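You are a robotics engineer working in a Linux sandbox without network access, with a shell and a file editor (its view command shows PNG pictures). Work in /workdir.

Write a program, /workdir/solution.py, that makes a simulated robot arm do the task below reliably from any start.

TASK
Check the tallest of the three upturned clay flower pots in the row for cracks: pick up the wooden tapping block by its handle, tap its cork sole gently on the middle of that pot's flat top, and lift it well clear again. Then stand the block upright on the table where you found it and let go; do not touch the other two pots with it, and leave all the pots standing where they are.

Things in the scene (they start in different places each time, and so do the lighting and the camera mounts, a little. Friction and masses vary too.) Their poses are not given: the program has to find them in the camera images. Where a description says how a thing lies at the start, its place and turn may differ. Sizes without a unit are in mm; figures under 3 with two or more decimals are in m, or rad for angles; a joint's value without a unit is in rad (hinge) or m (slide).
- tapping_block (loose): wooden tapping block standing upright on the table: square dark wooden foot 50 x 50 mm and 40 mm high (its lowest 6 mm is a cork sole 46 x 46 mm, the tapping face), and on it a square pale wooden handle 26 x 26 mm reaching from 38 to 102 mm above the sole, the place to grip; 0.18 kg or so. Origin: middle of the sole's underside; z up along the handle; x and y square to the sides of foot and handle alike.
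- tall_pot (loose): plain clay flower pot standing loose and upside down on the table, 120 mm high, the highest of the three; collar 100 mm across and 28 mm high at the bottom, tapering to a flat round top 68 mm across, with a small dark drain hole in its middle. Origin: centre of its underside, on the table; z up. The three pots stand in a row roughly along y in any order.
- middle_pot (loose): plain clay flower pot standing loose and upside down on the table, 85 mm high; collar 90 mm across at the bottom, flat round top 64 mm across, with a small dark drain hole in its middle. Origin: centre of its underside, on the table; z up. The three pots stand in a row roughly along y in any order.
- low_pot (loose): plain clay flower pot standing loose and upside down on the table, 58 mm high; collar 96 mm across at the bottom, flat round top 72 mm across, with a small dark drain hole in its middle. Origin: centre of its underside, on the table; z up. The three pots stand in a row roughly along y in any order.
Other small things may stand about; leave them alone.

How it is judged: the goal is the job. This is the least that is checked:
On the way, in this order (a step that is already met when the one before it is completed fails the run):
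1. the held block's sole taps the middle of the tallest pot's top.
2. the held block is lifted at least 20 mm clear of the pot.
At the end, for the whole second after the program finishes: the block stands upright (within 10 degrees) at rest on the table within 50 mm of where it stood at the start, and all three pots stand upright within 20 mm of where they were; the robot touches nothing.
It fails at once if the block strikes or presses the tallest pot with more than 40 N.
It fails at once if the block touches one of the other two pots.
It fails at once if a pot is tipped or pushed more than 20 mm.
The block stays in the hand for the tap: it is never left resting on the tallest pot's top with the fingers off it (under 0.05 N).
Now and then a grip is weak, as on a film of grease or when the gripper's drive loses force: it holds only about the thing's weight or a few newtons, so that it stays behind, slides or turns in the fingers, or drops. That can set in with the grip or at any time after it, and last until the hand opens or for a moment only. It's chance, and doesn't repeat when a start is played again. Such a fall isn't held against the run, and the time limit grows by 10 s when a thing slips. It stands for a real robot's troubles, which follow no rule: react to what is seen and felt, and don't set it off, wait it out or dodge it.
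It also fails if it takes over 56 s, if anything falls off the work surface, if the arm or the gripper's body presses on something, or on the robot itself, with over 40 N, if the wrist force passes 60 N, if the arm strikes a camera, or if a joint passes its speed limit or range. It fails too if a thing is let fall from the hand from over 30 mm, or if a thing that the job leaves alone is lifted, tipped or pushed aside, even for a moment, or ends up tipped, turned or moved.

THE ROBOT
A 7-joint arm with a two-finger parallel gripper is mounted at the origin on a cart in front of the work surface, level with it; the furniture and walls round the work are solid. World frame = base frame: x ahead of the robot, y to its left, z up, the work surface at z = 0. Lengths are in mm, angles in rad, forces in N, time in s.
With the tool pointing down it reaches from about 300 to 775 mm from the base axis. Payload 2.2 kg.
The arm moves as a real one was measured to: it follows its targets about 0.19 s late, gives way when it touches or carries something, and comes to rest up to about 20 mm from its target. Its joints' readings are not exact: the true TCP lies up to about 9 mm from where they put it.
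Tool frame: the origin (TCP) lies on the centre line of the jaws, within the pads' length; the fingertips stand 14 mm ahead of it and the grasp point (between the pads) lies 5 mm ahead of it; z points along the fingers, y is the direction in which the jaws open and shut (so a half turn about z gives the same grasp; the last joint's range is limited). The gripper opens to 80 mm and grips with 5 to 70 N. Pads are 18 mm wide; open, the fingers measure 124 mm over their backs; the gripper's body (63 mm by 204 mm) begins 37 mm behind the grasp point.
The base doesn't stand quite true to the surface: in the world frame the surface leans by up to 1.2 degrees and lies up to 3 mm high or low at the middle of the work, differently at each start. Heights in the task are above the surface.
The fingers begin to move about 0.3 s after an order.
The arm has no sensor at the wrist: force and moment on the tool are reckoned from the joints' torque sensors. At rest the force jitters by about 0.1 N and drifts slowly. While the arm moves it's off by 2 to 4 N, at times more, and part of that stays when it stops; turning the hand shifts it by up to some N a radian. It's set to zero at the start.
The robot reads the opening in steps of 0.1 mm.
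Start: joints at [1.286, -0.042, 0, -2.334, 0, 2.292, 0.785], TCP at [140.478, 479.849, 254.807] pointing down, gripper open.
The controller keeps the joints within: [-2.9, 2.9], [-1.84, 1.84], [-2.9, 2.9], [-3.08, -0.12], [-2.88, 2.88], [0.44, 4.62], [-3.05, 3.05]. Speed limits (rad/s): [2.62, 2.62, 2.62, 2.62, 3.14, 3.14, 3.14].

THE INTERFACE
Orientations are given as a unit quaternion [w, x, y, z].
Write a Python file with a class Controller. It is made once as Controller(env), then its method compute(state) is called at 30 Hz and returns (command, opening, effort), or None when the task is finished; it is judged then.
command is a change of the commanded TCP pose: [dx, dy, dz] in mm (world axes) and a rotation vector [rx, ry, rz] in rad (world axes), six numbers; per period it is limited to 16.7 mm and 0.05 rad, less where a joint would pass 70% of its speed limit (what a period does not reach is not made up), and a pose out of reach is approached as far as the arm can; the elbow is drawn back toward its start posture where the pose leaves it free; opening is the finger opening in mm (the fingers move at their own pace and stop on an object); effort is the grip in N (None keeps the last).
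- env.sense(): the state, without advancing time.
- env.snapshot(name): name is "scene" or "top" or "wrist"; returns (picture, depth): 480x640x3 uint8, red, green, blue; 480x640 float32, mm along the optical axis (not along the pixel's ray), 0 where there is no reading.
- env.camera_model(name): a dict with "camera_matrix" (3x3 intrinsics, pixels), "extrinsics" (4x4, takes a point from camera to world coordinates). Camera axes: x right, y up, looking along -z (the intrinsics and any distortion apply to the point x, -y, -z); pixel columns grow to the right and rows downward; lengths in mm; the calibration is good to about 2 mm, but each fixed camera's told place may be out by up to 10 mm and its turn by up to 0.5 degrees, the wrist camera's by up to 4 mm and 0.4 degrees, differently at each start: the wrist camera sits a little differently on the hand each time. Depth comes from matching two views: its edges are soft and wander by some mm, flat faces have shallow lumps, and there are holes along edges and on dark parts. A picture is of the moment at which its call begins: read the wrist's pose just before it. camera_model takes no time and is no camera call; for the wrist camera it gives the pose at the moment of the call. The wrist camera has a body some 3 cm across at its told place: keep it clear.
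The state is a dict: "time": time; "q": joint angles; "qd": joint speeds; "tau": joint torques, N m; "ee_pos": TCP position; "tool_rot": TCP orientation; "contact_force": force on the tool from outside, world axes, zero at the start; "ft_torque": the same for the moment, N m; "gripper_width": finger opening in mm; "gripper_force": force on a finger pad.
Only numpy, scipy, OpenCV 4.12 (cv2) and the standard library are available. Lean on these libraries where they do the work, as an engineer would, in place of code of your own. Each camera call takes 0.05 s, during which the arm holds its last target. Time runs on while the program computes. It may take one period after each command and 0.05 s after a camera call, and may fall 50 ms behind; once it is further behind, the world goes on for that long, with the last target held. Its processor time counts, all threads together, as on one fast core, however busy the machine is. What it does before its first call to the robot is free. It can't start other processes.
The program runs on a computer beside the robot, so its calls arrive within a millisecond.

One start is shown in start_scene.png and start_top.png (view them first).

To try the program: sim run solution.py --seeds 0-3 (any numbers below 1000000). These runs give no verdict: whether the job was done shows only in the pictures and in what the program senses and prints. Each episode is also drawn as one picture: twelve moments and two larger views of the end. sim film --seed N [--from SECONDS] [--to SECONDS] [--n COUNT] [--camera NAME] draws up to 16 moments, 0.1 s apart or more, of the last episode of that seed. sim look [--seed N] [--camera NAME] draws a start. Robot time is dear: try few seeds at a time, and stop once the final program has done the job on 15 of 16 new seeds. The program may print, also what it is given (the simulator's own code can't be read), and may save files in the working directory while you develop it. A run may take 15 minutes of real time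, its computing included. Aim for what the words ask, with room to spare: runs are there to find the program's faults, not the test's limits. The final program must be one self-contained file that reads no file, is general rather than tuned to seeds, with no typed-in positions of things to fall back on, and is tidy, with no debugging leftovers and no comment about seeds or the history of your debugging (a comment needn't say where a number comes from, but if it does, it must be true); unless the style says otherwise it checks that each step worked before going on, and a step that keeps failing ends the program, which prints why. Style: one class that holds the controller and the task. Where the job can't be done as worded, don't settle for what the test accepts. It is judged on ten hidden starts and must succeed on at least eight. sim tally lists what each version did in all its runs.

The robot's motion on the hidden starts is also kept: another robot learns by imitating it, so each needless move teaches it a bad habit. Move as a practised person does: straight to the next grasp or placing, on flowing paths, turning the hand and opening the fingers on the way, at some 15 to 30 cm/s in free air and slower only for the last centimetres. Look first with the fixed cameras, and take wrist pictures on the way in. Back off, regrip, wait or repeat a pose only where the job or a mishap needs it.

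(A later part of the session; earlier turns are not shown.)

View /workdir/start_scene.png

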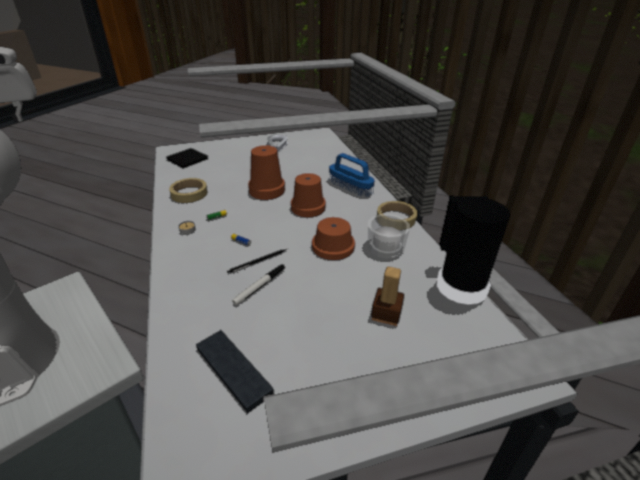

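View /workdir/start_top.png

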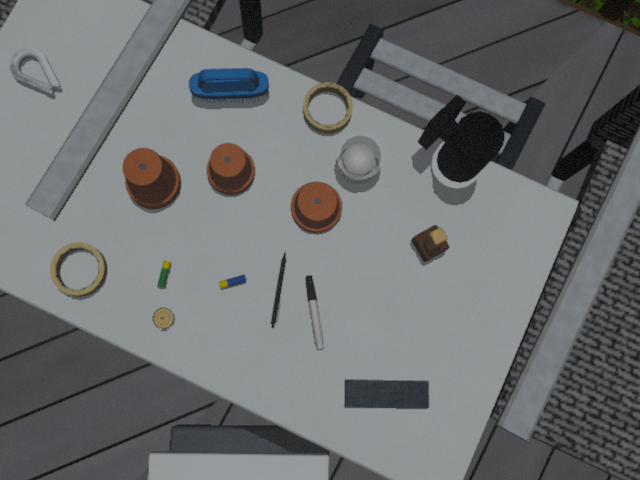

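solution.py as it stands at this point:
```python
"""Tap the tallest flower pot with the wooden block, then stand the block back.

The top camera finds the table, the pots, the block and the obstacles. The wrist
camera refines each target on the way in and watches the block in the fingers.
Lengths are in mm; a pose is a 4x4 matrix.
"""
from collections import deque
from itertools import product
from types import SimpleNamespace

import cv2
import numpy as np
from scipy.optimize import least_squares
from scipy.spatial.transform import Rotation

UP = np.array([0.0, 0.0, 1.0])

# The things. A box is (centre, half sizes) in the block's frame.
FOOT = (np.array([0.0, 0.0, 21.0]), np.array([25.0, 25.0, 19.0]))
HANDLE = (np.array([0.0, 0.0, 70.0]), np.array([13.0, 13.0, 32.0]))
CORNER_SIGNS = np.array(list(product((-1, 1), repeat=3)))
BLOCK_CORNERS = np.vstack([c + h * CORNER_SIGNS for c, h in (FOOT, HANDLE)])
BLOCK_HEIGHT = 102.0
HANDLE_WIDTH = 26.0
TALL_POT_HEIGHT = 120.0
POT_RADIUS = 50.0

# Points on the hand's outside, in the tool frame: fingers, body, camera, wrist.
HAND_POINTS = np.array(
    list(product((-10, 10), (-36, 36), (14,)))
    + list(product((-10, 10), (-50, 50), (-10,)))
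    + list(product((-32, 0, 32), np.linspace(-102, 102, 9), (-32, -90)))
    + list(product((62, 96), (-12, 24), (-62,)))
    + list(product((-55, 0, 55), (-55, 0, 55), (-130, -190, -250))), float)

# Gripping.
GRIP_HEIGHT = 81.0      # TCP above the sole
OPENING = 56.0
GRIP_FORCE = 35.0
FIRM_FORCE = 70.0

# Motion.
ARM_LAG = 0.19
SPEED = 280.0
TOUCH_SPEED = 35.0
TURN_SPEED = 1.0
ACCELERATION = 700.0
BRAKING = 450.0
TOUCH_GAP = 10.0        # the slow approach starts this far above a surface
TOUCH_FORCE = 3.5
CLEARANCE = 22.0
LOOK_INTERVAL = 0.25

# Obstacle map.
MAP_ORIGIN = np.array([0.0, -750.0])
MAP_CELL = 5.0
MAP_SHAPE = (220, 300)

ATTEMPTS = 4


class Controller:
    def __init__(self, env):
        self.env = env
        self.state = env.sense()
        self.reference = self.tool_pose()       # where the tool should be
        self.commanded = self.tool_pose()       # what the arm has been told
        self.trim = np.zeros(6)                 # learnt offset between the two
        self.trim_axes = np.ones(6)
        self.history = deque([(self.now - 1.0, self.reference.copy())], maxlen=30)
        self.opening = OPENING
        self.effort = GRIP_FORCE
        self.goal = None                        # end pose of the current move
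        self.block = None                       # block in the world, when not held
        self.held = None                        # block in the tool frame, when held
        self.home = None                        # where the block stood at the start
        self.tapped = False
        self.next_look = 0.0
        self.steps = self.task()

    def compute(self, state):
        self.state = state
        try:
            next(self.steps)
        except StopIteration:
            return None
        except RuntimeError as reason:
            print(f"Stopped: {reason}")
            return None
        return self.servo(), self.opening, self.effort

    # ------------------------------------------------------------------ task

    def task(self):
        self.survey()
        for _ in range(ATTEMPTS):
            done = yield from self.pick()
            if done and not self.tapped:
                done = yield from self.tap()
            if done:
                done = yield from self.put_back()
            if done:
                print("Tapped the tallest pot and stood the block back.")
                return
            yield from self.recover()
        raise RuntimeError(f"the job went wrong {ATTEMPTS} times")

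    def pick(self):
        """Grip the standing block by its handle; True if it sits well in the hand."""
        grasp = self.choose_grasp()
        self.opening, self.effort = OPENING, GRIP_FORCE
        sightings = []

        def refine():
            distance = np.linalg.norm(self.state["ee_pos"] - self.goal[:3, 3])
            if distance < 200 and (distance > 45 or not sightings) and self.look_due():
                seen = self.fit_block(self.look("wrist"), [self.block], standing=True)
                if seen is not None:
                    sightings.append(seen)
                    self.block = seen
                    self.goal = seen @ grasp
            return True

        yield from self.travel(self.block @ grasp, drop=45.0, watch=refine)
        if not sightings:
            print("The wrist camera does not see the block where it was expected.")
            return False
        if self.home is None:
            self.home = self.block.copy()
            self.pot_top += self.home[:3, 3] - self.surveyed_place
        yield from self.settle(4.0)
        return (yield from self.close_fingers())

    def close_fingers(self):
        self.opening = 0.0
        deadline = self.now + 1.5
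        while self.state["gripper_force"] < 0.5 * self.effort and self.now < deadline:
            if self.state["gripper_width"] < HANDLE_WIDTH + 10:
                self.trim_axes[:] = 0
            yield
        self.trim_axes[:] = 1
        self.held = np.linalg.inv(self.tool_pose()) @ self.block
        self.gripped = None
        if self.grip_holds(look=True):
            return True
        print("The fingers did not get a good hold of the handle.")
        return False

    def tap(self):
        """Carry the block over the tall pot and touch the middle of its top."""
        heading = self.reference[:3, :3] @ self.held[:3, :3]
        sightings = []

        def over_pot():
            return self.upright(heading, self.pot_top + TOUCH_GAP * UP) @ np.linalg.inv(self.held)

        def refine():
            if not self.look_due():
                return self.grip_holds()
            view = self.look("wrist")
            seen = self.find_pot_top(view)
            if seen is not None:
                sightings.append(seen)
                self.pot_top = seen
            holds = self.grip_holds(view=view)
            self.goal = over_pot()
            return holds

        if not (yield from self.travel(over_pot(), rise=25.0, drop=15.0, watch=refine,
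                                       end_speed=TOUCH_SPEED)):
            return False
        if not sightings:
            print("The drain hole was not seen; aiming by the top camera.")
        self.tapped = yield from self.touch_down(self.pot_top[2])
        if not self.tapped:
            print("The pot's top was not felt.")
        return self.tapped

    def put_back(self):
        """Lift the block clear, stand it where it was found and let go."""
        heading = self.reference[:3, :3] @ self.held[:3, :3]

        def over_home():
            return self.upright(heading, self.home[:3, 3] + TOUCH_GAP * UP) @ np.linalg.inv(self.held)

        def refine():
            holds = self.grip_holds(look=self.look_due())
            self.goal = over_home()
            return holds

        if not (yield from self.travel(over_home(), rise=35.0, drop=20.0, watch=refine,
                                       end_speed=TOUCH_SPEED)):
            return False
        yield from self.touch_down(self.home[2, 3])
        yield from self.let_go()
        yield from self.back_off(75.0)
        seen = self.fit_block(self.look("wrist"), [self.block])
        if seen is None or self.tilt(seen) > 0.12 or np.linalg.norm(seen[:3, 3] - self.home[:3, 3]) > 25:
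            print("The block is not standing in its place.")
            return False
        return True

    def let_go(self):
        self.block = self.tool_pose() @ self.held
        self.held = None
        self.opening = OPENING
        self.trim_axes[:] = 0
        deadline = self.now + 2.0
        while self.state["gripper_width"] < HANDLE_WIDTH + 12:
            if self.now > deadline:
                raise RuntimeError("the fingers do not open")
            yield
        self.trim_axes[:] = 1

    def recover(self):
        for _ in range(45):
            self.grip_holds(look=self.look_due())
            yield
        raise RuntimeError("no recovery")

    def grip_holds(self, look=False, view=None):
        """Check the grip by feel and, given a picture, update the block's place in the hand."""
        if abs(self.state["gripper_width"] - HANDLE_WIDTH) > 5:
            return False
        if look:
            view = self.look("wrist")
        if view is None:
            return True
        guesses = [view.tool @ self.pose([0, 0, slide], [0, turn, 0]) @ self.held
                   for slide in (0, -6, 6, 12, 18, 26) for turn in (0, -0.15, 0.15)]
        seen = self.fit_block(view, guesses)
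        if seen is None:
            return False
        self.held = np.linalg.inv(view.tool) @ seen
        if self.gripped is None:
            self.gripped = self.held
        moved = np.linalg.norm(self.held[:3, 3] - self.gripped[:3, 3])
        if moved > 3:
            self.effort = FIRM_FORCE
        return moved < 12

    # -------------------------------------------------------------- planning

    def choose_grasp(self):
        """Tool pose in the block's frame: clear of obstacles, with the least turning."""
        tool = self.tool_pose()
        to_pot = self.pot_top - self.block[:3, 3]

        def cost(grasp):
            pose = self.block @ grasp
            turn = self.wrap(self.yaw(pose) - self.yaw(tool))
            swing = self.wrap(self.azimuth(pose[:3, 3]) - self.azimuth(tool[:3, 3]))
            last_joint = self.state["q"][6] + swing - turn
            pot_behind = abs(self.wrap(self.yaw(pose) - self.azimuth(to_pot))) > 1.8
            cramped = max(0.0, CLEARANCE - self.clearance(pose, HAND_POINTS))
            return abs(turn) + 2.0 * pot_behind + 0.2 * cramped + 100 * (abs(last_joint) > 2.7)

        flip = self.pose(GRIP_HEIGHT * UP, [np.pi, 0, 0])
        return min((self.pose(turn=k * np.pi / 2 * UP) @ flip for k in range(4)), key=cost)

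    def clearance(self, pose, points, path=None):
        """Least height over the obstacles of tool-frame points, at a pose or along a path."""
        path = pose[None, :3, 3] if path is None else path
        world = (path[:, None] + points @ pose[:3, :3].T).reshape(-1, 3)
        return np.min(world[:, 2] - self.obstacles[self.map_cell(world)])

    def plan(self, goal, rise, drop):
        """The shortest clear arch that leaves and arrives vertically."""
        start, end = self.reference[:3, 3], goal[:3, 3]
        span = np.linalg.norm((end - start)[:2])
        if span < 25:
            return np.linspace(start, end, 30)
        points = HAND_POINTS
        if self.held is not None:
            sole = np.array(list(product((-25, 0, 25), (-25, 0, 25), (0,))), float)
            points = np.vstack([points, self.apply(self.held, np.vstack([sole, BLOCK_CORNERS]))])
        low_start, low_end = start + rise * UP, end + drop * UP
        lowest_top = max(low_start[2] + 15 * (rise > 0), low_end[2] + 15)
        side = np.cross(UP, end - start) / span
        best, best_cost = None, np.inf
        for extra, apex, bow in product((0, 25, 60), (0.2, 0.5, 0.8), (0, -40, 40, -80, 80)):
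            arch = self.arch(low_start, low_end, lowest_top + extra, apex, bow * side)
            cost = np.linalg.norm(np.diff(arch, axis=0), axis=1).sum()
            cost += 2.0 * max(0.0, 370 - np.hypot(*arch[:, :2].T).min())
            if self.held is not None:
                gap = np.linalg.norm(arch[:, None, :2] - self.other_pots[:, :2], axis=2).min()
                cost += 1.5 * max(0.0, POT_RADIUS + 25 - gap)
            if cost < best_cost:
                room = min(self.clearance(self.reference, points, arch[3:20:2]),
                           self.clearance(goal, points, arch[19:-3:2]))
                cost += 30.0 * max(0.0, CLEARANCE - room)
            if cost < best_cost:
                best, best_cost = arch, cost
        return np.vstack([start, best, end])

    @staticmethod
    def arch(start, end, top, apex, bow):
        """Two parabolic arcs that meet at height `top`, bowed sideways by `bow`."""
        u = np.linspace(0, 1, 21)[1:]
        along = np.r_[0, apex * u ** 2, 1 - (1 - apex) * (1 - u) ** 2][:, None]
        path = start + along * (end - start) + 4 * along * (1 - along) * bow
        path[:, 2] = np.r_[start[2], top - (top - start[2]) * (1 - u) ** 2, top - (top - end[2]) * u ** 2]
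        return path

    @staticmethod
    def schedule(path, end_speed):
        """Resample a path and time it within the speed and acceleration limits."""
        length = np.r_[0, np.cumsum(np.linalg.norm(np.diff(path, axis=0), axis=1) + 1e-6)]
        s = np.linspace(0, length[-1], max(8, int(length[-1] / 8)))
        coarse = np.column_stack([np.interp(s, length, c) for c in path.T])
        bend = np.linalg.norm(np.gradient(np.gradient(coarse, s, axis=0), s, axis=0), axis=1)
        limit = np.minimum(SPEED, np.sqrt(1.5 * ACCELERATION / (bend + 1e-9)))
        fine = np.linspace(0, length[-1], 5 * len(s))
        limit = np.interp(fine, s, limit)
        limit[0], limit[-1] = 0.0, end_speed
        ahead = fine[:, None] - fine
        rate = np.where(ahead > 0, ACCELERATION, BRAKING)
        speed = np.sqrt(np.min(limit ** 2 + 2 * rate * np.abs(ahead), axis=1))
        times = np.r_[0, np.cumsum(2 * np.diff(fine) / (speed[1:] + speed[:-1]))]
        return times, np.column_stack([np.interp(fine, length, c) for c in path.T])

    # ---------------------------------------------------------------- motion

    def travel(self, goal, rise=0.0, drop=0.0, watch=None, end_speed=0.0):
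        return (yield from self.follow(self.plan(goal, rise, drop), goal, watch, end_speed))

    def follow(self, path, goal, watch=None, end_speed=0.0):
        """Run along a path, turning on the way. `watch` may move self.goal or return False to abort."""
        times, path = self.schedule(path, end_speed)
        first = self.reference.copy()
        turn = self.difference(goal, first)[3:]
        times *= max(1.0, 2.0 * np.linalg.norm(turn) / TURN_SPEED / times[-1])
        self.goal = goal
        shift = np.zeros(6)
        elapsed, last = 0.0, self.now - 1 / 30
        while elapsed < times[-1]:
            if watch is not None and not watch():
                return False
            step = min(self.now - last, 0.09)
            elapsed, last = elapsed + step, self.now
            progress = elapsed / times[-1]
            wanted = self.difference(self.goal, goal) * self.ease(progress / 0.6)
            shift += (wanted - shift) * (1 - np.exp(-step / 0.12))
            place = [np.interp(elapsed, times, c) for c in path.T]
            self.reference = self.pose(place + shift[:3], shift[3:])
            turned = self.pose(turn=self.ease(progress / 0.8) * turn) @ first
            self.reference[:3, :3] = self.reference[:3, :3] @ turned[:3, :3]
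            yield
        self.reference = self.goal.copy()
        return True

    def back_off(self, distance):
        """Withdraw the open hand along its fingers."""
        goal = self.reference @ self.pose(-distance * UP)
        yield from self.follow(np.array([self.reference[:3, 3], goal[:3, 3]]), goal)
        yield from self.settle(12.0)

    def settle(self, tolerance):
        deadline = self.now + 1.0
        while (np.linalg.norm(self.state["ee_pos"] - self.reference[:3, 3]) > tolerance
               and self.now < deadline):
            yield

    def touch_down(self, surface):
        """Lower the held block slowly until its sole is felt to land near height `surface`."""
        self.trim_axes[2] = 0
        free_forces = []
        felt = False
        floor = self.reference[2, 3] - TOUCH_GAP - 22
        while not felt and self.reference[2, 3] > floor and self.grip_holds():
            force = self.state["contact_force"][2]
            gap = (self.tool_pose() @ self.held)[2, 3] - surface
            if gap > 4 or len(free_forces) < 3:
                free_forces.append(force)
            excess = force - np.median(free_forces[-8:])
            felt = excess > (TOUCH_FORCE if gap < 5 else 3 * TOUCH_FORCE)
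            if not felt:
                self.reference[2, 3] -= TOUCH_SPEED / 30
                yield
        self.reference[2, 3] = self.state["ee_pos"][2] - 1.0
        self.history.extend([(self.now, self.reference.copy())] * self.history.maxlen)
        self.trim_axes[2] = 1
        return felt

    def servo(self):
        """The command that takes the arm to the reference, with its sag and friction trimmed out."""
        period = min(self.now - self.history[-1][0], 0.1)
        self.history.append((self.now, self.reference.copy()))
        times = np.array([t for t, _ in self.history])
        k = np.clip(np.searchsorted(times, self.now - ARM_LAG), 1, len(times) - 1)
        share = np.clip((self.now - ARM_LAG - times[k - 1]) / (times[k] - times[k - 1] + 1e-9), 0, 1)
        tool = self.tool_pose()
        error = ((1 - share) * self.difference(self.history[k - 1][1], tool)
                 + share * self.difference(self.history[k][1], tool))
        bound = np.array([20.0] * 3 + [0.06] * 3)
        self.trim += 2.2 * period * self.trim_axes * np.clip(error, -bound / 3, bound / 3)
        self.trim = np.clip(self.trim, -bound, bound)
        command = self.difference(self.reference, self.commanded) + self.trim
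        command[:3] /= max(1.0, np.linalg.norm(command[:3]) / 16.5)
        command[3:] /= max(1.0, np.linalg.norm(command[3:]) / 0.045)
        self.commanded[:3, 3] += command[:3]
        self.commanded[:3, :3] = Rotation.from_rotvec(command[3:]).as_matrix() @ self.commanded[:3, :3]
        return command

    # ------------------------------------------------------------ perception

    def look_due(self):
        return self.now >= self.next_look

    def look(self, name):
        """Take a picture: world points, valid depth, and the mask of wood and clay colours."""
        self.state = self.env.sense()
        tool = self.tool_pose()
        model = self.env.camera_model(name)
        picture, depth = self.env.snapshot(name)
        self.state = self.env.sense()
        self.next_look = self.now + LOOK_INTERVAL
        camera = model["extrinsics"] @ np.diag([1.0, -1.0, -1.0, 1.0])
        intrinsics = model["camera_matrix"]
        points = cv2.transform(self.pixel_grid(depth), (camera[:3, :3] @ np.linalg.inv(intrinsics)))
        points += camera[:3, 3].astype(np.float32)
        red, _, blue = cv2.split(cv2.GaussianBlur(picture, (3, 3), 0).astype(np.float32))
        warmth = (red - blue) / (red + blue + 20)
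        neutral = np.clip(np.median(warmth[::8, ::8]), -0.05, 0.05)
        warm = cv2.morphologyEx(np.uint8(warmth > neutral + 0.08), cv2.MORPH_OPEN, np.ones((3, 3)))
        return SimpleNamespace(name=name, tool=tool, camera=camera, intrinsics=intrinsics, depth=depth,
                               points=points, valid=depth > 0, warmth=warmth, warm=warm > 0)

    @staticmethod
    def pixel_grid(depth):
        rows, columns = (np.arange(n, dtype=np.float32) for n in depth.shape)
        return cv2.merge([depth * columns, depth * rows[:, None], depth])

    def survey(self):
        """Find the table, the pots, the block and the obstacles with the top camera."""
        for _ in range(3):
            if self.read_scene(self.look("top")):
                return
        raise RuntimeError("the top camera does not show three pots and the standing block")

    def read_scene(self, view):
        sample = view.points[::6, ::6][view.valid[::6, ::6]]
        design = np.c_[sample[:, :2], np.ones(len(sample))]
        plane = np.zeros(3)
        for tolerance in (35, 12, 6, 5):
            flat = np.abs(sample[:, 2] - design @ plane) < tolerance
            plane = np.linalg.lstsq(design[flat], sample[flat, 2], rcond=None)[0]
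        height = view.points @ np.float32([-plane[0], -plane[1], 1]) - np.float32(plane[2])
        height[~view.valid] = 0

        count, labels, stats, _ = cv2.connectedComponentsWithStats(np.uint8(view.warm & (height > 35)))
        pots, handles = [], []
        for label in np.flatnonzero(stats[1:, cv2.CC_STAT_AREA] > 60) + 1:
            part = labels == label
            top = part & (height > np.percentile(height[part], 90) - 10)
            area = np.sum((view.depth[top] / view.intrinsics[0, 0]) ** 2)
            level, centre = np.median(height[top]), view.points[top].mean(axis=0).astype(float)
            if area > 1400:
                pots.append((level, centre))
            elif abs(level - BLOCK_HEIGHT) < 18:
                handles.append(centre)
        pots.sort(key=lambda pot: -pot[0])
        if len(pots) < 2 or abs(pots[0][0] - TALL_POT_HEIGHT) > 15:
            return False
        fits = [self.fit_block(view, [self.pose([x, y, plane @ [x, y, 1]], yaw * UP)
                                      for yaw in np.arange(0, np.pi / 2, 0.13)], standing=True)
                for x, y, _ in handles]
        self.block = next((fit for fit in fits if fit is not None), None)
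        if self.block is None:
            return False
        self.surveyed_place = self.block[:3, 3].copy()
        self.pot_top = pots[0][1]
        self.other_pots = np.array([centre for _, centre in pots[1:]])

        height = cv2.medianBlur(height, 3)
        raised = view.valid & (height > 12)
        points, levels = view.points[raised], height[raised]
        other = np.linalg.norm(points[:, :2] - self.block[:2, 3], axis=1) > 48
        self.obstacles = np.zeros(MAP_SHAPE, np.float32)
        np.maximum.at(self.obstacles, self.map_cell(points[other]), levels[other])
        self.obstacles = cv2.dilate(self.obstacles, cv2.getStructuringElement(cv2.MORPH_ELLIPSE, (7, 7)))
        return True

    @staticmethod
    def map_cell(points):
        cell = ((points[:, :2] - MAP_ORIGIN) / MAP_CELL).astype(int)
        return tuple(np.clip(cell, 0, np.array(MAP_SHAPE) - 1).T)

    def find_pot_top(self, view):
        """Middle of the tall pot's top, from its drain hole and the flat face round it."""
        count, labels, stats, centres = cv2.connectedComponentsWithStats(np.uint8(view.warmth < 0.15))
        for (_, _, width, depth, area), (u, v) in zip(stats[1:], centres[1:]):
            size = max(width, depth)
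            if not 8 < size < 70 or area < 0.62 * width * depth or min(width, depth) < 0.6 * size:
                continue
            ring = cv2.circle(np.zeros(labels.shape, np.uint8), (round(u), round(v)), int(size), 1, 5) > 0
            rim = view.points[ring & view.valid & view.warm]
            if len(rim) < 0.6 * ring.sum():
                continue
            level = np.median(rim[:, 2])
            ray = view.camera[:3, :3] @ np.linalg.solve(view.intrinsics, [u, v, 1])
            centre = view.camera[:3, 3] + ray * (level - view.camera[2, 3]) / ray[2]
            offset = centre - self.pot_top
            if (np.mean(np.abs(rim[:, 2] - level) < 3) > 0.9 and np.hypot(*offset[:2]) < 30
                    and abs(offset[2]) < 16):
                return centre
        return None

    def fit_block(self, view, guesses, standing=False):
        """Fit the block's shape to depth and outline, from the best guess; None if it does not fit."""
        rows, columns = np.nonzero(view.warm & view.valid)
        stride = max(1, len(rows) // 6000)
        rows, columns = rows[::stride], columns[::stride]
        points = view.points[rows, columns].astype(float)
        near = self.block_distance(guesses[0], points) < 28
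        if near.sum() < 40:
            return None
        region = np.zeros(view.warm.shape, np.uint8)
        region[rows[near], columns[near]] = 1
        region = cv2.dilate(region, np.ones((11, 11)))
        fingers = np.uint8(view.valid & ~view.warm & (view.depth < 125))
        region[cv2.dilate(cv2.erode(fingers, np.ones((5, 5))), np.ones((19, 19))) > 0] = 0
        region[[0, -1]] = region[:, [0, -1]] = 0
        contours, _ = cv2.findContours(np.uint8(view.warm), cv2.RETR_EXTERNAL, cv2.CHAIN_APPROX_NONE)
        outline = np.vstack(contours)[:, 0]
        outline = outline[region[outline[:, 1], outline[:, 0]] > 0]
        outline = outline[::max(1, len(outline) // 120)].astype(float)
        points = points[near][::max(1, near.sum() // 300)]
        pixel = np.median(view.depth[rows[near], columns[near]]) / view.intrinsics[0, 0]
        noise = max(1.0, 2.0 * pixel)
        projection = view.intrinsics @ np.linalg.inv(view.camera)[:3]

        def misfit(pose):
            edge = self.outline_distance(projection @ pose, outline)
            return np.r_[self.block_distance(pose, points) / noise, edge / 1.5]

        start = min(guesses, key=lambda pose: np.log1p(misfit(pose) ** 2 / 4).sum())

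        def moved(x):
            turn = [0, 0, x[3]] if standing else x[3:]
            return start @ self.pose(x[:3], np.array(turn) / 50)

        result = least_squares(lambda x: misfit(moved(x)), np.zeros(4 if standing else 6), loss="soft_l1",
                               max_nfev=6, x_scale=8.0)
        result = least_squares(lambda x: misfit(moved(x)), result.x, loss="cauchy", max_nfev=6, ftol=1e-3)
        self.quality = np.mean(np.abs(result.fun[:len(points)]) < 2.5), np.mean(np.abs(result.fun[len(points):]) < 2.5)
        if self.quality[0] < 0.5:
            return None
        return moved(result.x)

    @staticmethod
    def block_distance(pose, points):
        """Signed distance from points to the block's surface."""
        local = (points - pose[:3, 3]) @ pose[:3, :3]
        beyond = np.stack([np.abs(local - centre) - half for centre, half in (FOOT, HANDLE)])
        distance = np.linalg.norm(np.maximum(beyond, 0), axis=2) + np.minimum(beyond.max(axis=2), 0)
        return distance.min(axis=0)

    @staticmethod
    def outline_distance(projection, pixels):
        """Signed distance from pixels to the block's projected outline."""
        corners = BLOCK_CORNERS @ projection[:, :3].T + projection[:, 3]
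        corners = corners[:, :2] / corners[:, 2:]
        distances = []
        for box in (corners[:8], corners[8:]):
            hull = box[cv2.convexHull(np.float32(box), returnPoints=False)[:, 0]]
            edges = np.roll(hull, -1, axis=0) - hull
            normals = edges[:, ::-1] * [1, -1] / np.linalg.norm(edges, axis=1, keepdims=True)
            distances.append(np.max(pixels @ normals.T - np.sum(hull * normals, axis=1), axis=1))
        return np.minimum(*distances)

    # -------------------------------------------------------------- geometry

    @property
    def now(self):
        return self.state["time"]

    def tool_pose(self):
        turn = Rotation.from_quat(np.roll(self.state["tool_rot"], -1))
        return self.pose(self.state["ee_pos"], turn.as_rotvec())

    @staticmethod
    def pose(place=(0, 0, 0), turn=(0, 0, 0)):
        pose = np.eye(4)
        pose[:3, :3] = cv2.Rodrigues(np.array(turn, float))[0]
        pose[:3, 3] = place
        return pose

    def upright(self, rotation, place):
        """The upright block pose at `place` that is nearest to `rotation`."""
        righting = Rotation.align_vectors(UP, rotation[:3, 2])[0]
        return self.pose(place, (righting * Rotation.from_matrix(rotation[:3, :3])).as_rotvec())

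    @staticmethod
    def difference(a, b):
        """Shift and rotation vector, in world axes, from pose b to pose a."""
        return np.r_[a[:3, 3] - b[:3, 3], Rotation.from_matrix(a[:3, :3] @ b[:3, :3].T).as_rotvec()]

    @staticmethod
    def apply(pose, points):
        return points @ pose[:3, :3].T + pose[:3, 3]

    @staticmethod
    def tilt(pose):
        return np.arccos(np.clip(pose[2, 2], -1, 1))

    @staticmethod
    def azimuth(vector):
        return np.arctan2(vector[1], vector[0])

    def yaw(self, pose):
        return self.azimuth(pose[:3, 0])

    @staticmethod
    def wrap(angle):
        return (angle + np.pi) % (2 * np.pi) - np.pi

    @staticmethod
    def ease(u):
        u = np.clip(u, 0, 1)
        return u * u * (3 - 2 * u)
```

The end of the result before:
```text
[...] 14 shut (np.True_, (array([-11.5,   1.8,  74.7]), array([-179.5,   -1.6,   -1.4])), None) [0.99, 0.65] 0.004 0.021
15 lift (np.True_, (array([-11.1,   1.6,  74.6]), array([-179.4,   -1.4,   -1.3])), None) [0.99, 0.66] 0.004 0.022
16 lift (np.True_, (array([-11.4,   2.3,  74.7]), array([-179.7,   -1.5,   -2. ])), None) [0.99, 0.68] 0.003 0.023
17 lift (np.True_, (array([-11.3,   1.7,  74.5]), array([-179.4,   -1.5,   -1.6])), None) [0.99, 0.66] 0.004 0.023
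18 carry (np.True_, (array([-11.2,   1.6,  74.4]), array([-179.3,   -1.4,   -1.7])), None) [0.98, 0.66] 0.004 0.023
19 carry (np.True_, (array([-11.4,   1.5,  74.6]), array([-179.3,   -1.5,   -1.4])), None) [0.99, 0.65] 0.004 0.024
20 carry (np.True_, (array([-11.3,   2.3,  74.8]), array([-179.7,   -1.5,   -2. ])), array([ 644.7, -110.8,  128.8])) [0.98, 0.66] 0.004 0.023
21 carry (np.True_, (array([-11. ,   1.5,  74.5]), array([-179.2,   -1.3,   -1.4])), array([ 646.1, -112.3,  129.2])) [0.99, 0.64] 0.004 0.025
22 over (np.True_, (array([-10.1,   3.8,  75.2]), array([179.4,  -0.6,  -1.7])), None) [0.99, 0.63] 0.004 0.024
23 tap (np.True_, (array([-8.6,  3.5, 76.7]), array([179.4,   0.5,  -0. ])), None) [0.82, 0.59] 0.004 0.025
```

```bash
cd /workdir; python3 - <<'E'
s=open('solution.py').read()
s=s.replace("""                room = min(self.clearance(self.reference, points, arch[3:20:2]),
                           self.clearance(goal, points, arch[19:-3:2]))""","""                room = min(self.clearance(self.reference, points, arch[6:20:2]),
                           self.clearance(goal, points, arch[20:-5:2]))""")
s=s.replace("return np.min(world[:, 2] - self.obstacles[self.map_cell(world)])","return np.min(world[:, 2] - self.table_level - self.obstacles[self.map_cell(world)])")
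s=s.replace("        self.tapped = False\n","        self.table_level = 0.0\n        self.tapped = False\n")
s=s.replace("            self.home = self.block.copy()\n","            self.home = self.block.copy()\n            self.table_level = self.home[2, 3]\n")
s=s.replace("noise, edge / 1.5]","noise, edge * pixel / max(0.8, 1.5 * pixel)]")
open('solution.py','w').write(s)
E
cat > tail.py <<'E'

import pickle, inspect
_B=Controller
np.set_printoptions(suppress=True,precision=1,linewidth=200)
class _Env:
    def __init__(s,e): s.e=e; s.pics=[]
    def sense(s): return s.e.sense()
    def camera_model(s,n): return s.e.camera_model(n)
    def snapshot(s,n):
        st=s.e.sense(); m=s.e.camera_model(n); r=s.e.snapshot(n); s.pics.append((n,st,m,r[0],r[1].astype('f2'))); return r
class Controller(_B):
    def __init__(s,env):
        s.L=[]; s.ev=[]; s.where=None; s.fmax=0
        super().__init__(_Env(env))
    def fit_block(s,view,*a,**k):
        T=super().fit_block(view,*a,**k); s.ev.append((len(s.env.pics)-1,s.now,T,getattr(s,'quality',None),view.tool)); return T
    def compute(s,st):
        r=super().compute(st)
        g=s.steps;n=[]
        while g is not None and getattr(g,'gi_frame',None) is not None: n.append(g.gi_code.co_name); g=g.gi_yieldfrom
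        w='/'.join(x for x in n[1:] if x!='follow')
        if w!=s.where:
            s.where=w
            h='' if s.held is None else 'held %s tilt %.1f'%(s.held[:3,3],np.degrees(np.arccos(min(1,-s.held[2,2]))))
            if s.held is not None:
                so=(s.tool_pose()@s.held)[:3,3]; h+=' sole-pot %s'%(so-s.pot_top) if np.linalg.norm(so-s.pot_top)<50 else ' sole-home %s'%(so-s.home[:3,3])
            print('%5.2f %-24s err %s Fz %.1f w %.1f g %.0f'%(s.now,w,s.state['ee_pos']-s.reference[:3,3],st['contact_force'][2],st['gripper_width'],st['gripper_force']),h)
        s.L.append((s.state,s.reference.copy(),s.trim.copy(),w,s.opening,s.effort))
        if r is not None: r=s.inject(r)
        if r is None:
            name='%d_%d'%tuple(abs(s.env.pics[0][2]['extrinsics'][:2,3]*10)); print('log',name)
            pickle.dump((s.L,s.env.pics,s.ev),open('data/run_%s.pkl'%name,'wb'))
        return r
    def inject(s,r): return r
E
cat solution.py tail.py > dev.py; sim run dev.py --seeds 0-3
```

```text
seed 0: ran (12.41 s, 0.14 s of it while the program computed)
  peaks (forces smoothed over 0.04 s; joint_speed as a share of its limit): {'wrist_N': 9.39, 'joint_speed': 0.44}
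  printed:
     0.05 pick/travel              err [-0.6  0.6 -0. ] Fz 0.0 w 80.5 g 0 
     3.73 pick/settle              err [ 4.5 -3.7 -7.5] Fz -1.3 w 56.0 g 0 
     4.72 pick/close_fingers       err [ 1.4 -1.9 -5.9] Fz -0.8 w 56.0 g 0 
     5.44 tap/travel               err [-0.6  0.7 -0.4] Fz -1.6 w 25.9 g 35 held [-0.9  0.8 80.6] tilt 1.4 sole-home [-0.1 -0.3  0.8]
     7.22 tap/touch_down           err [-1.   6.2 15.1] Fz -1.1 w 25.9 g 35 held [-0.5  1.5 80.8] tilt 1.6 sole-pot [-1.3  6.7 24. ]
     7.54 put_back/travel          err [ 3.9  1.7 -1. ] Fz 10.5 w 25.9 g 35 held [ 0.4  1.6 80.9] tilt 1.5 sole-pot [2.1 2.8 0.6]
     9.47 put_back/touch_down      err [-14.8   6.4   8.7] Fz -2.0 w 25.9 g 35 held [-0.9  1.3 80.7] tilt 1.2 sole-home [-13.6   6.2  17.6]
     9.71 put_back/let_go          err [-12.3   5.    1. ] Fz 4.1 w 25.9 g 35 
    10.18 put_back/back_off        err [-6.7  0.9 -1.2] Fz 1.1 w 38.4 g 0 
    10.94 put_back/back_off/settle err [  8.1  -2.9 -11.1] Fz -1.3 w 56.0 g 0 
    Tapped the tallest pot and stood the block back.
    11.03                          err [ 7.5 -3.1 -2.2] Fz -0.8 w 56.0 g 0 
    log 3281_994
seed 1: ran (14.91 s, 0.12 s of it while the program computed)
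  peaks (forces smoothed over 0.04 s; joint_speed as a share of its limit): {'wrist_N': 14.97, 'joint_speed': 0.38}
  printed:
     0.05 pick/travel              err [-0.5  0.6  0. ] Fz 0.0 w 80.5 g 0 
     4.09 pick/settle              err [ 5.5 -9.  -7.6] Fz -1.7 w 56.0 g 0 
     5.09 pick/close_fingers       err [ 3.7 -0.4 -4.3] Fz -0.4 w 56.0 g 0 
     5.81 tap/travel               err [-0.6  0.4 -0.4] Fz 3.1 w 25.9 g 35 held [-1.8 -0.1 81. ] tilt 2.5 sole-home [-2.2 -0.4  0.4]
     8.69 tap/touch_down           err [-7.6  5.3  7. ] Fz -1.8 w 25.9 g 35 held [-0.5  0.7 81.3] tilt 1.5 sole-pot [-7.8  7.  15.8]
     9.11 put_back/travel          err [ 3.3  4.6 -1.6] Fz 2.8 w 25.9 g 35 held [-0.3  1.3 81.2] tilt 1.5 sole-pot [ 3.   4.3 -0.5]
    12.09 put_back/touch_down      err [-3.8 -8.4 -0.8] Fz -1.7 w 25.9 g 35 held [-1.8  0.2 81.1] tilt 2.6 sole-home [-5.4 -8.2  8.1]
    12.16 put_back/let_go          err [-1.2 -7.5  1. ] Fz 28.2 w 25.7 g 35 
    12.62 put_back/back_off        err [ 5.3 -6.  -3.6] Fz 0.8 w 38.3 g 0 
    13.39 put_back/back_off/settle err [ 11.6  -6.6 -10.2] Fz 0.3 w 56.0 g 0 
    Tapped the tallest pot and stood the block back.
    13.54                          err [ 8.  -4.7  0.8] Fz 0.1 w 56.0 g 0 
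    log 3444_923
seed 2: ran (13.77 s, 0.12 s of it while the program computed)
  peaks (forces smoothed over 0.04 s; joint_speed as a share of its limit): {'wrist_N': 16.44, 'joint_speed': 0.34}
  printed:
     0.05 pick/travel              err [-0.5  0.6  0. ] Fz 0.0 w 80.5 g 0 
     4.07 pick/settle              err [ 5.5 -5.5 -9.1] Fz 0.6 w 56.0 g 0 
     5.07 pick/close_fingers       err [ 2.7 -0.6 -5.3] Fz -1.2 w 56.0 g 0 
     5.78 tap/travel               err [-0.9  0.5 -0.4] Fz -0.5 w 25.9 g 35 held [-0.4  2.  81.1] tilt 0.8 sole-home [ 0.9 -0.6  0.3]
     8.07 tap/touch_down           err [-12.    4.7  14.8] Fz -0.4 w 25.9 g 35 held [ 0.2  2.6 81.2] tilt 0.3 sole-pot [-11.9   5.2  23.7]
     8.38 put_back/travel          err [-2.8  2.4 -0.9] Fz 8.3 w 25.9 g 35 held [ 0.8  3.5 81.4] tilt 1.1 sole-pot [-3.6  2.9  0.5]
    10.80 put_back/touch_down      err [-6.9 -4.6  3.5] Fz -1.3 w 25.9 g 35 held [-0.4  1.4 81. ] tilt 0.7 sole-home [-7.7 -4.5 12.3]
    11.07 put_back/let_go          err [ 0.4 -2.9  1. ] Fz 6.7 w 25.9 g 35 
    11.53 put_back/back_off        err [ 2.3 -2.4 -2.6] Fz 0.2 w 38.3 g 0 
    12.30 put_back/back_off/settle err [ 10.2  -4.1 -10.2] Fz -0.1 w 56.0 g 0 
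    Tapped the tallest pot and stood the block back.
    12.42                          err [ 8.8 -4.   0.5] Fz 0.3 w 56.0 g 0 
    log 3075_1220
seed 3: ran (13.4 s, 0.12 s of it while the program computed)
  peaks (forces smoothed over 0.04 s; joint_speed as a share of its limit): {'wrist_N': 16.12, 'joint_speed': 0.38}
  printed:
     0.05 pick/travel              err [-0.6  0.6 -0. ] Fz 0.0 w 80.5 g 0 
     3.83 pick/settle              err [ 4.4 -4.4 -5.6] Fz -1.5 w 56.0 g 0 
     4.83 pick/close_fingers       err [ 2.2 -2.3 -5.9] Fz -1.2 w 56.0 g 0 
     5.54 tap/travel               err [-0.6  0.6 -0.3] Fz -3.1 w 25.9 g 35 held [-0.6  2.  81. ] tilt 0.9 sole-home [ 1.  -0.5  0.5]
     7.86 tap/touch_down           err [-7.1  5.8 11.5] Fz -2.4 w 25.9 g 35 held [-0.1  3.3 81.1] tilt 0.5 sole-pot [-7.4  6.7 20.4]
     8.11 put_back/travel          err [ 0.7  4.4 -1. ] Fz 14.2 w 25.9 g 35 held [ 0.8  4.9 81.2] tilt 2.5 sole-pot [0.7 5.  0.6]
    10.56 put_back/touch_down      err [-10.4  -3.1   6. ] Fz -3.7 w 25.6 g 70 held [-0.6  2.1 81.2] tilt 0.9 sole-home [-10.9  -3.1  14.8]
    10.69 put_back/let_go          err [-6.4 -1.4  1. ] Fz 13.0 w 25.6 g 70 
    11.16 put_back/back_off        err [-1.5 -1.7 -2.4] Fz -0.7 w 38.0 g 0 
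    11.93 put_back/back_off/settle err [  9.   -3.7 -11.4] Fz -1.4 w 56.0 g 0 
    Tapped the tallest pot and stood the block back.
    12.04                          err [ 7.9 -3.7 -0.4] Fz -1.7 w 56.0 g 0 
    log 3003_1111
seed 0 drawn, picture: /workdir/pics/film_17_0.png
seed 1 drawn, picture: /workdir/pics/film_17_1.png
seed 2 drawn, picture: /workdir/pics/film_17_2.png
seed 3 drawn, picture: /workdir/pics/film_17_3.png
4 run
```

```bash
cd /workdir; cat > idn.py <<'E'
import pickle,glob,numpy as np
from scipy.optimize import least_squares
from scipy import signal
np.set_printoptions(suppress=True,precision=3,linewidth=200)
runs=[]
def prep(t,cmd,act,ok):
    g=np.arange(t[0],t[-1],.005);u=cmd[np.searchsorted(t,g,'right')-1];return t,g,u,act,ok
L,_=pickle.load(open('data/probe.pkl','rb'))
t=np.array([l[0]['time'] for l in L]);runs.append(prep(t,np.array([l[1] for l in L]),np.array([l[0]['ee_pos'] for l in L]),t>0))
for f in glob.glob('data/run_*'):
    L=pickle.load(open(f,'rb'))[0];t=np.array([l[0]['time'] for l in L])
    ref=np.array([l[1][:3,3]+l[2][:3] for l in L]);c=ref.copy()
    for i in range(1,len(c)):
        d=ref[i]-c[i-1];c[i]=c[i-1]+d/max(1,np.linalg.norm(d)/16.5)
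    runs.append(prep(t,c,np.array([l[0]['ee_pos'] for l in L]),t>0))
def res(x,ax,full=False):
    o=[]
    for t,g,u,act,ok in runs:
        d,a1,a2,fr,b=x
        B,A=signal.bilinear([1],[a2,a1,1],200)
        y=signal.lfilter(B,A,u[:,ax]-u[0,ax])+u[0,ax]
        p=np.interp(t-d,g,y);v=np.gradient(act[:,ax],t)
        e=act[:,ax]-p+fr*np.tanh(v/10)-b
        o.append(e)
    return o if full else np.concatenate(o)
for ax in range(3):
    r=least_squares(res,[.05,.12,.005,2,0],args=(ax,),loss='soft_l1',x_scale=[.01,.01,.001,1,1]);print(ax,r.x,np.std(r.fun))
L=pickle.load(open('data/run_3444_923.pkl','rb'))[0]
np.set_printoptions(precision=1)
for l in L[60::4]: print('%.2f'%l[0]['time'],l[3][-12:],l[1][:3,3],l[0]['ee_pos']-l[1][:3,3],l[2][:3],np.degrees(l[2][3:]),l[0]['contact_force'])
E
python3 idn.py
```

View /workdir/pics/film_17_1.png

```text
0 [-0.061  0.266  0.033  4.322  0.422] 6.460247456199199
1 [0.101 0.092 0.008 1.029 1.812] 3.658879740521693
2 [ 0.123  0.104  0.008  2.854 -3.068] 3.6909948575158604
2.11 pick/travel [421.   35.9 242.1] [-28.5  48.3   5.3] [ 0.8 -5.6 -0.9] [ 0.4 -0.9  0.2] [-1.9 -0.2  0.7]
2.24 pick/travel [433.3   0.8 239.2] [-27.7  50.    6.2] [ 2.7 -5.5 -1.5] [ 0.1 -0.7  0.2] [-2.9  1.1  0.2]
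2.38 pick/travel [444.6 -34.6 235.6] [-25.1  50.9   7.3] [ 4.7 -5.6 -2.2] [-0.2 -0.5  0.1] [-3.   1.6  0.1]
2.51 pick/travel [454.9 -70.3 231.5] [-22.   51.5   8.2] [ 6.6 -5.8 -2.9] [-0.3 -0.4 -0. ] [-4.1  1.2 -0.5]
2.64 pick/travel [ 463.9 -106.2  226.5] [-18.9  52.8   9.1] [ 8.4 -6.2 -3.6] [-0.3 -0.2 -0.1] [-3.4  0.3  0.4]
2.77 pick/travel [ 471.9 -142.1  220.5] [-15.6  53.8  10.2] [ 9.7 -6.9 -4.2] [-0.4 -0.1 -0.2] [-4.6  0.8  0.1]
2.91 pick/travel [ 478.8 -178.1  213.3] [-12.4  54.3  11.8] [10.5 -7.7 -4.8] [-0.5 -0.1 -0.2] [-3.9  0.5 -0.1]
3.04 pick/travel [ 484.7 -213.9  204.3] [-9.6 54.1 14.2] [10.9 -8.6 -5.4] [-0.5 -0.  -0.2] [-3.5  1.5  0.2]
3.23 pick/travel [ 498.7 -272.2  194.9] [-14.7  61.5  12.2] [11.1 -9.5 -6.3] [-0.6  0.  -0.1] [-3.5  0.8  0.2]
3.36 pick/travel [ 505.2 -309.1  180.4] [-15.3  65.1  18.2] [ 11.7 -10.6  -6.9] [-0.6  0.  -0.1] [-5.1  2.8  0. ]
3.54 pick/travel [ 506.9 -341.5  146.1] [-1.3 38.2 41.2] [ 12.2 -13.1  -8.4] [-0.3  0.3 -0.4] [-4.4 -0.2  0.2]
3.67 pick/travel [ 506.5 -344.3  119.8] [ 2.9  7.7 46.7] [ 11.7 -13.  -10.4] [ 0.   0.6 -0.3] [-5.  -0.6  0.9]
3.86 pick/travel [ 504.4 -344.8   96. ] [ 4.8 -9.9 24.8] [ 10.7 -10.8 -11.8] [0.2 0.4 0.2] [-3.7 -1.8  1. ]
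3.99 pick/travel [ 503.6 -344.9   88.6] [  5.2 -10.7   4.6] [  9.8  -8.8 -10.3] [0.1 0.1 0.5] [-4.1 -1.4 -0.4]
4.12 pick/settle [ 503.1 -345.    87.4] [  5.7  -8.4 -10.3] [ 8.5 -6.8 -8.3] [ 0.  -0.3  0.1] [-3.5 -1.7 -0.4]
4.26 pick/settle [ 503.1 -345.    87.4] [  8.3  -7.6 -12.7] [ 6.6 -4.9 -6.4] [-0.  -0.6 -0.2] [-4.8 -1.2  2.4]
4.39 pick/settle [ 503.1 -345.    87.4] [  9.9  -7.3 -12.6] [ 4.7 -2.9 -4.4] [-0.1 -0.7 -0.5] [-5.9 -0.4 -0.8]
4.53 pick/settle [ 503.1 -345.    87.4] [ 10.6  -6.8 -12.4] [ 2.7 -1.  -2.4] [-0.2 -0.8 -0.8] [-4.9 -1.5 -1.4]
4.66 pick/settle [ 503.1 -345.    87.4] [  9.6  -5.9 -11.5] [ 0.8  0.9 -0.5] [-0.3 -0.7 -0.9] [-4.8 -1.5 -0.6]
4.79 pick/settle [ 503.1 -345.    87.4] [ 7.9 -4.2 -9.6] [-1.2  2.3  1.5] [-0.4 -0.7 -1. ] [-3.2 -0.6 -0.4]
4.92 pick/settle [ 503.1 -345.    87.4] [ 6.1 -2.2 -7.2] [-3.1  3.1  3.4] [-0.5 -0.7 -0.9] [-3.7 -1.8 -0.9]
5.06 pick/settle [ 503.1 -345.    87.4] [ 4.2 -0.7 -4.9] [-4.5  3.5  5.1] [-0.5 -0.6 -0.9] [-3.5 -0.9 -0.8]
5.19 lose_fingers [ 503.1 -345.    87.4] [ 2.3  0.1 -2.7] [-5.4  3.5  6.1] [-0.6 -0.6 -0.9] [-3.1 -0.3  0.2]
5.33 lose_fingers [ 503.1 -345.    87.4] [ 0.7  0.4 -1. ] [-5.8  3.4  6.6] [-0.6 -0.6 -0.9] [-3.1  0.5 -0.2]
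5.46 lose_fingers [ 503.1 -345.    87.4] [-0.2  0.5  0. ] [-5.8  3.3  6.7] [-0.6 -0.6 -0.9] [-3.5 -0.9  0. ]
5.59 lose_fingers [ 503.1 -345.    87.4] [-0.6  0.5  0.5] [-5.7  3.2  6.6] [-0.7 -0.6 -0.8] [-3.5 -0.7 -0.2]
5.72 lose_fingers [ 503.1 -345.    87.4] [-0.6  0.5  0.4] [-5.6  3.1  6.6] [-0.7 -0.6 -0.8] [-3.5 -1.3  0.5]
5.91 tap/travel [ 503.1 -345.    93.6] [-0.6  0.3 -5.9] [-5.4  3.   6.4] [-0.7 -0.5 -0.8] [-3.7 -0.9 -0. ]
6.04 tap/travel [ 503.1 -345.   112.3] [ -0.6   0.3 -24.3] [-5.2  2.9  6.6] [-0.7 -0.5 -0.8] [-3.9 -0.8 -2.3]
6.22 tap/travel [ 498.4 -331.3  154. ] [  6.9 -15.4 -56.4] [-5.5  3.2  9.2] [-0.6 -0.4 -0.8] [-4.5 -0.1 -4.9]
6.36 tap/travel [ 490.3 -305.2  179.2] [ 16.4 -39.3 -59. ] [-6.7  4.3 11.1] [-0.3 -0.3 -0.8] [-3.6 -1.5 -4.6]
6.54 tap/travel [ 479.  -260.6  202.4] [ 24.1 -62.6 -35. ] [-9.4  7.  13.8] [-0.1 -0.1 -0.7] [-2.6 -1.1 -2.7]
6.67 tap/travel [ 472.6 -225.7  214.4] [ 22.5 -66.5 -20.3] [-11.3   9.   15.2] [-0.1  0.1 -0.7] [-4.1 -3.  -2.2]
6.86 tap/travel [ 467.8 -176.5  226.4] [ 15.3 -57.7  -7.8] [-14.   11.6  14. ] [-0.2  0.2 -0.6] [-2.1 -1.2 -1.6]
6.99 tap/travel [ 467.4 -139.8  232.7] [  7.2 -54.2  -4.7] [-15.9  12.9  12.5] [-0.3  0.3 -0.6] [-3.1 -2.3 -1.9]
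7.17 tap/travel [470.9 -88.8 239.2] [ -4.  -48.6  -3.2] [-16.7  11.6  10.9] [-0.5  0.3 -0.6] [-4.4 -1.5 -2.2]
7.31 tap/travel [477.3 -52.1 242.5] [-13.  -49.   -2.4] [-15.6  10.6  10. ] [-0.6  0.2 -0.7] [-5.1 -1.5 -1.2]
7.49 tap/travel [490.8  -2.7 245.4] [-22.6 -48.2  -0.5] [-12.9   9.    9. ] [-0.3  0.2 -0.8] [-4.  -0.3 -0.9]
7.62 tap/travel [503.9  32.2 246.7] [-31.8 -49.3  -0.4] [-11.    8.7   8.4] [-0.1  0.2 -0.9] [-3.  -2.9 -3.2]
7.81 tap/travel [526.2  78.2 247.5] [-42.8 -47.5   3.6] [-8.3  8.2  7.1] [ 0.3  0.4 -1. ] [-4.6 -1.4 -2.1]
7.94 tap/travel [544.7 110.6 247.5] [-47.3 -47.4   6.4] [-6.3  8.6  5.4] [ 0.4  0.6 -1.1] [-3.7 -2.3 -1.4]
8.12 tap/travel [573.  152.  245.6] [-50.9 -42.2   8.2] [-3.7  8.2  2.8] [ 0.2  1.  -1. ] [-4.2 -0.9 -2.3]
8.26 tap/travel [590.8 174.7 242.4] [-48.6 -35.9   9.2] [-1.7  8.5  1.2] [-0.   1.1 -1. ] [-5.7 -3.1 -2.2]
8.44 tap/travel [609.1 197.9 228.2] [-36.3 -22.2  16.8] [ 1.   8.2 -0.4] [-0.3  1.2 -0.9] [-4.6 -1.1 -2.6]
8.57 tap/travel [609.9 199.2 217.2] [-17.7  -3.3  18.5] [ 2.9  8.  -0.8] [-0.5  1.1 -0.9] [-3.6 -1.  -2.1]
8.76 p/touch_down [609.7 201.1 212.3] [-4.8  7.   1.4] [ 5.5  5.4 -0.9] [-0.8  0.8 -0.9] [-4.4  0.4 -2.8]
8.89 p/touch_down [609.7 201.1 207.7] [ 0.2  6.9 -1.9] [ 6.   3.5 -0.9] [-0.9  0.5 -0.8] [-3.9  0.8 -0.5]
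9.03 p/touch_down [609.7 201.1 203. ] [2.9 5.3 2.4] [ 5.3  1.7 -0.9] [-1.   0.3 -0.5] [-4.7 -1.1 -1.5]
9.21 _back/travel [609.7 201.1 216.1] [  3.4   4.8 -10.9] [ 4.2  0.2 -1.2] [-1.   0.2 -0.2] [-5.6 -0.4  3.9]
9.34 _back/travel [609.7 201.1 237.2] [  4.    4.1 -31.7] [ 3.2 -1.2 -0.8] [-1.   0.1  0.1] [-4.7  0.5 -1.7]
9.53 _back/travel [593.7 181.8 249.7] [ 22.7  20.2 -35.8] [ 0.9 -2.   1.9] [-0.9  0.   0.4] [-3.7  1.3 -3.9]
9.66 _back/travel [572.5 154.1 252.9] [ 42.4  40.8 -23.9] [-1.1 -2.9  3.9] [-0.7  0.1  0.5] [-1.5  1.  -2.4]
9.84 _back/travel [544.2 111.2 254.3] [53.4 56.7 -9.8] [-3.8 -5.5  6.6] [-0.3  0.3  0.5] [-2.6  1.4 -2.5]
9.97 _back/travel [526.3  78.3 254.1] [49.2 56.5 -4.9] [-5.7 -7.5  8.3] [-0.   0.1  0.4] [-3.8  1.3 -2.2]
10.16 _back/travel [504.7  31.8 253.2] [38.8 48.1  1.1] [-8.4 -8.5  9. ] [ 0.4 -0.3  0.2] [-3.3 -1.7 -2.1]
10.29 _back/travel [492.1  -3.3 251.7] [30.6 47.8  3.8] [-10.4  -8.2   8.5] [ 0.6 -0.7  0.2] [-2.7  1.3 -2.6]
10.47 _back/travel [479.  -53.  248.4] [17.5 46.3  5.8] [-12.7  -6.1   7.6] [ 0.8 -1.1  0.2] [-3.2  0.7 -2.1]
10.61 _back/travel [473.  -89.7 245. ] [ 8.9 49.1  7.1] [-13.   -5.1   6.8] [ 0.8 -1.4  0.2] [-2.1 -0.4 -3.2]
10.79 _back/travel [ 469.2 -140.6  238.4] [-3.3 50.5  9. ] [-10.9  -3.8   6. ] [ 0.8 -1.7  0.3] [-3.7  0.1 -1.9]
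10.93 _back/travel [ 469.4 -177.4  232. ] [-10.2  54.   12.9] [-9.  -3.9  5. ] [ 0.7 -1.7  0.2] [-4.  -0.3 -3.6]
11.11 _back/travel [ 473.8 -226.9  220.1] [-22.8  56.7  18.3] [-6.3 -5.3  2.8] [ 0.5 -1.4  0.2] [-4.5 -0.2 -3.6]
11.24 _back/travel [ 479.7 -261.8  208.1] [-27.9  59.5  23.9] [-4.3 -7.2  0.8] [ 0.3 -1.2  0.2] [-4.7  0.6 -2.8]
11.43 _back/travel [ 490.2 -306.2  184.9] [-30.6  54.1  32.6] [-1.7 -9.9 -1.8] [ 0.  -0.8  0.2] [-4.7 -1.3 -2.1]
11.56 _back/travel [ 497.8 -331.8  160.7] [-28.9  46.9  41.5] [  0.3 -11.9  -3.8] [-0.1 -0.6  0.3] [-4.9  1.  -1.4]
11.74 _back/travel [ 502.3 -346.   126.5] [-20.3  16.3  44.3] [  3.  -13.3  -6.5] [-0.2 -0.4  0.4] [-3.8 -0.5 -1.4]
11.88 _back/travel [ 502.6 -346.8  108.5] [-12.4  -1.9  32.7] [  4.9 -12.6  -8.3] [-0.2 -0.5  0.4] [-3.2 -1.3 -2.2]
12.06 _back/travel [ 502.6 -347.    97.5] [-4.9 -8.7  3.3] [ 7.5 -9.9 -6.9] [-0.1 -0.8  0.4] [-4.2 -1.2 -1.6]
12.19 _back/let_go [ 502.6 -347.    86.8] [ 1.  -7.3  1.3] [ 7.9 -8.9 -6.9] [-0.1 -0.9  0.4] [-3.6 -0.7 -0.8]
12.32 _back/let_go [ 502.6 -347.    86.8] [ 4.7 -6.1  1.1] [ 7.9 -8.9 -6.9] [-0.1 -0.9  0.4] [-6.3 -1.1  5.5]
12.46 _back/let_go [ 502.6 -347.    86.8] [ 5.2 -6.7  1.1] [ 7.9 -8.9 -6.9] [-0.1 -0.9  0.4] [-7.2  0.2  8.2]
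12.59 _back/let_go [ 502.6 -347.    86.8] [ 5.3 -6.2 -1.7] [ 7.9 -8.9 -6.9] [-0.1 -0.9  0.4] [-4.5 -0.   1.3]
12.72 ack/back_off [ 502.4 -347.3   93. ] [  5.3  -5.3 -11.9] [ 6.4 -7.2 -5.6] [-0.2 -0.8  0.1] [-4.8 -0.8  1. ]
12.86 ack/back_off [ 502.  -348.   111.7] [  5.9  -4.6 -31.1] [ 4.9 -5.6 -3.7] [-0.4 -0.7 -0.1] [-4.8 -0.4  0.3]
12.99 ack/back_off [ 501.3 -348.9  135.7] [  7.9  -5.6 -49.9] [ 3.1 -3.8 -1.7] [-0.5 -0.5 -0.4] [-4.3 -2.  -2.4]
13.12 ack/back_off [ 500.9 -349.5  152.1] [ 11.6  -7.1 -48.2] [ 1.1 -1.9  0.2] [-0.4 -0.3 -0.6] [-4.  -1.6 -2.4]
13.26 ack/back_off [ 500.7 -349.8  160.3] [ 13.   -7.  -30.7] [-0.8  0.1  2.2] [-0.2  0.  -0.7] [-3.5 -0.2 -1.5]
13.39 k_off/settle [ 500.7 -349.9  161.7] [ 11.6  -6.6 -10.2] [-2.8  2.   4.1] [-0.   0.4 -0.8] [-3.9 -0.5  0.3]
```

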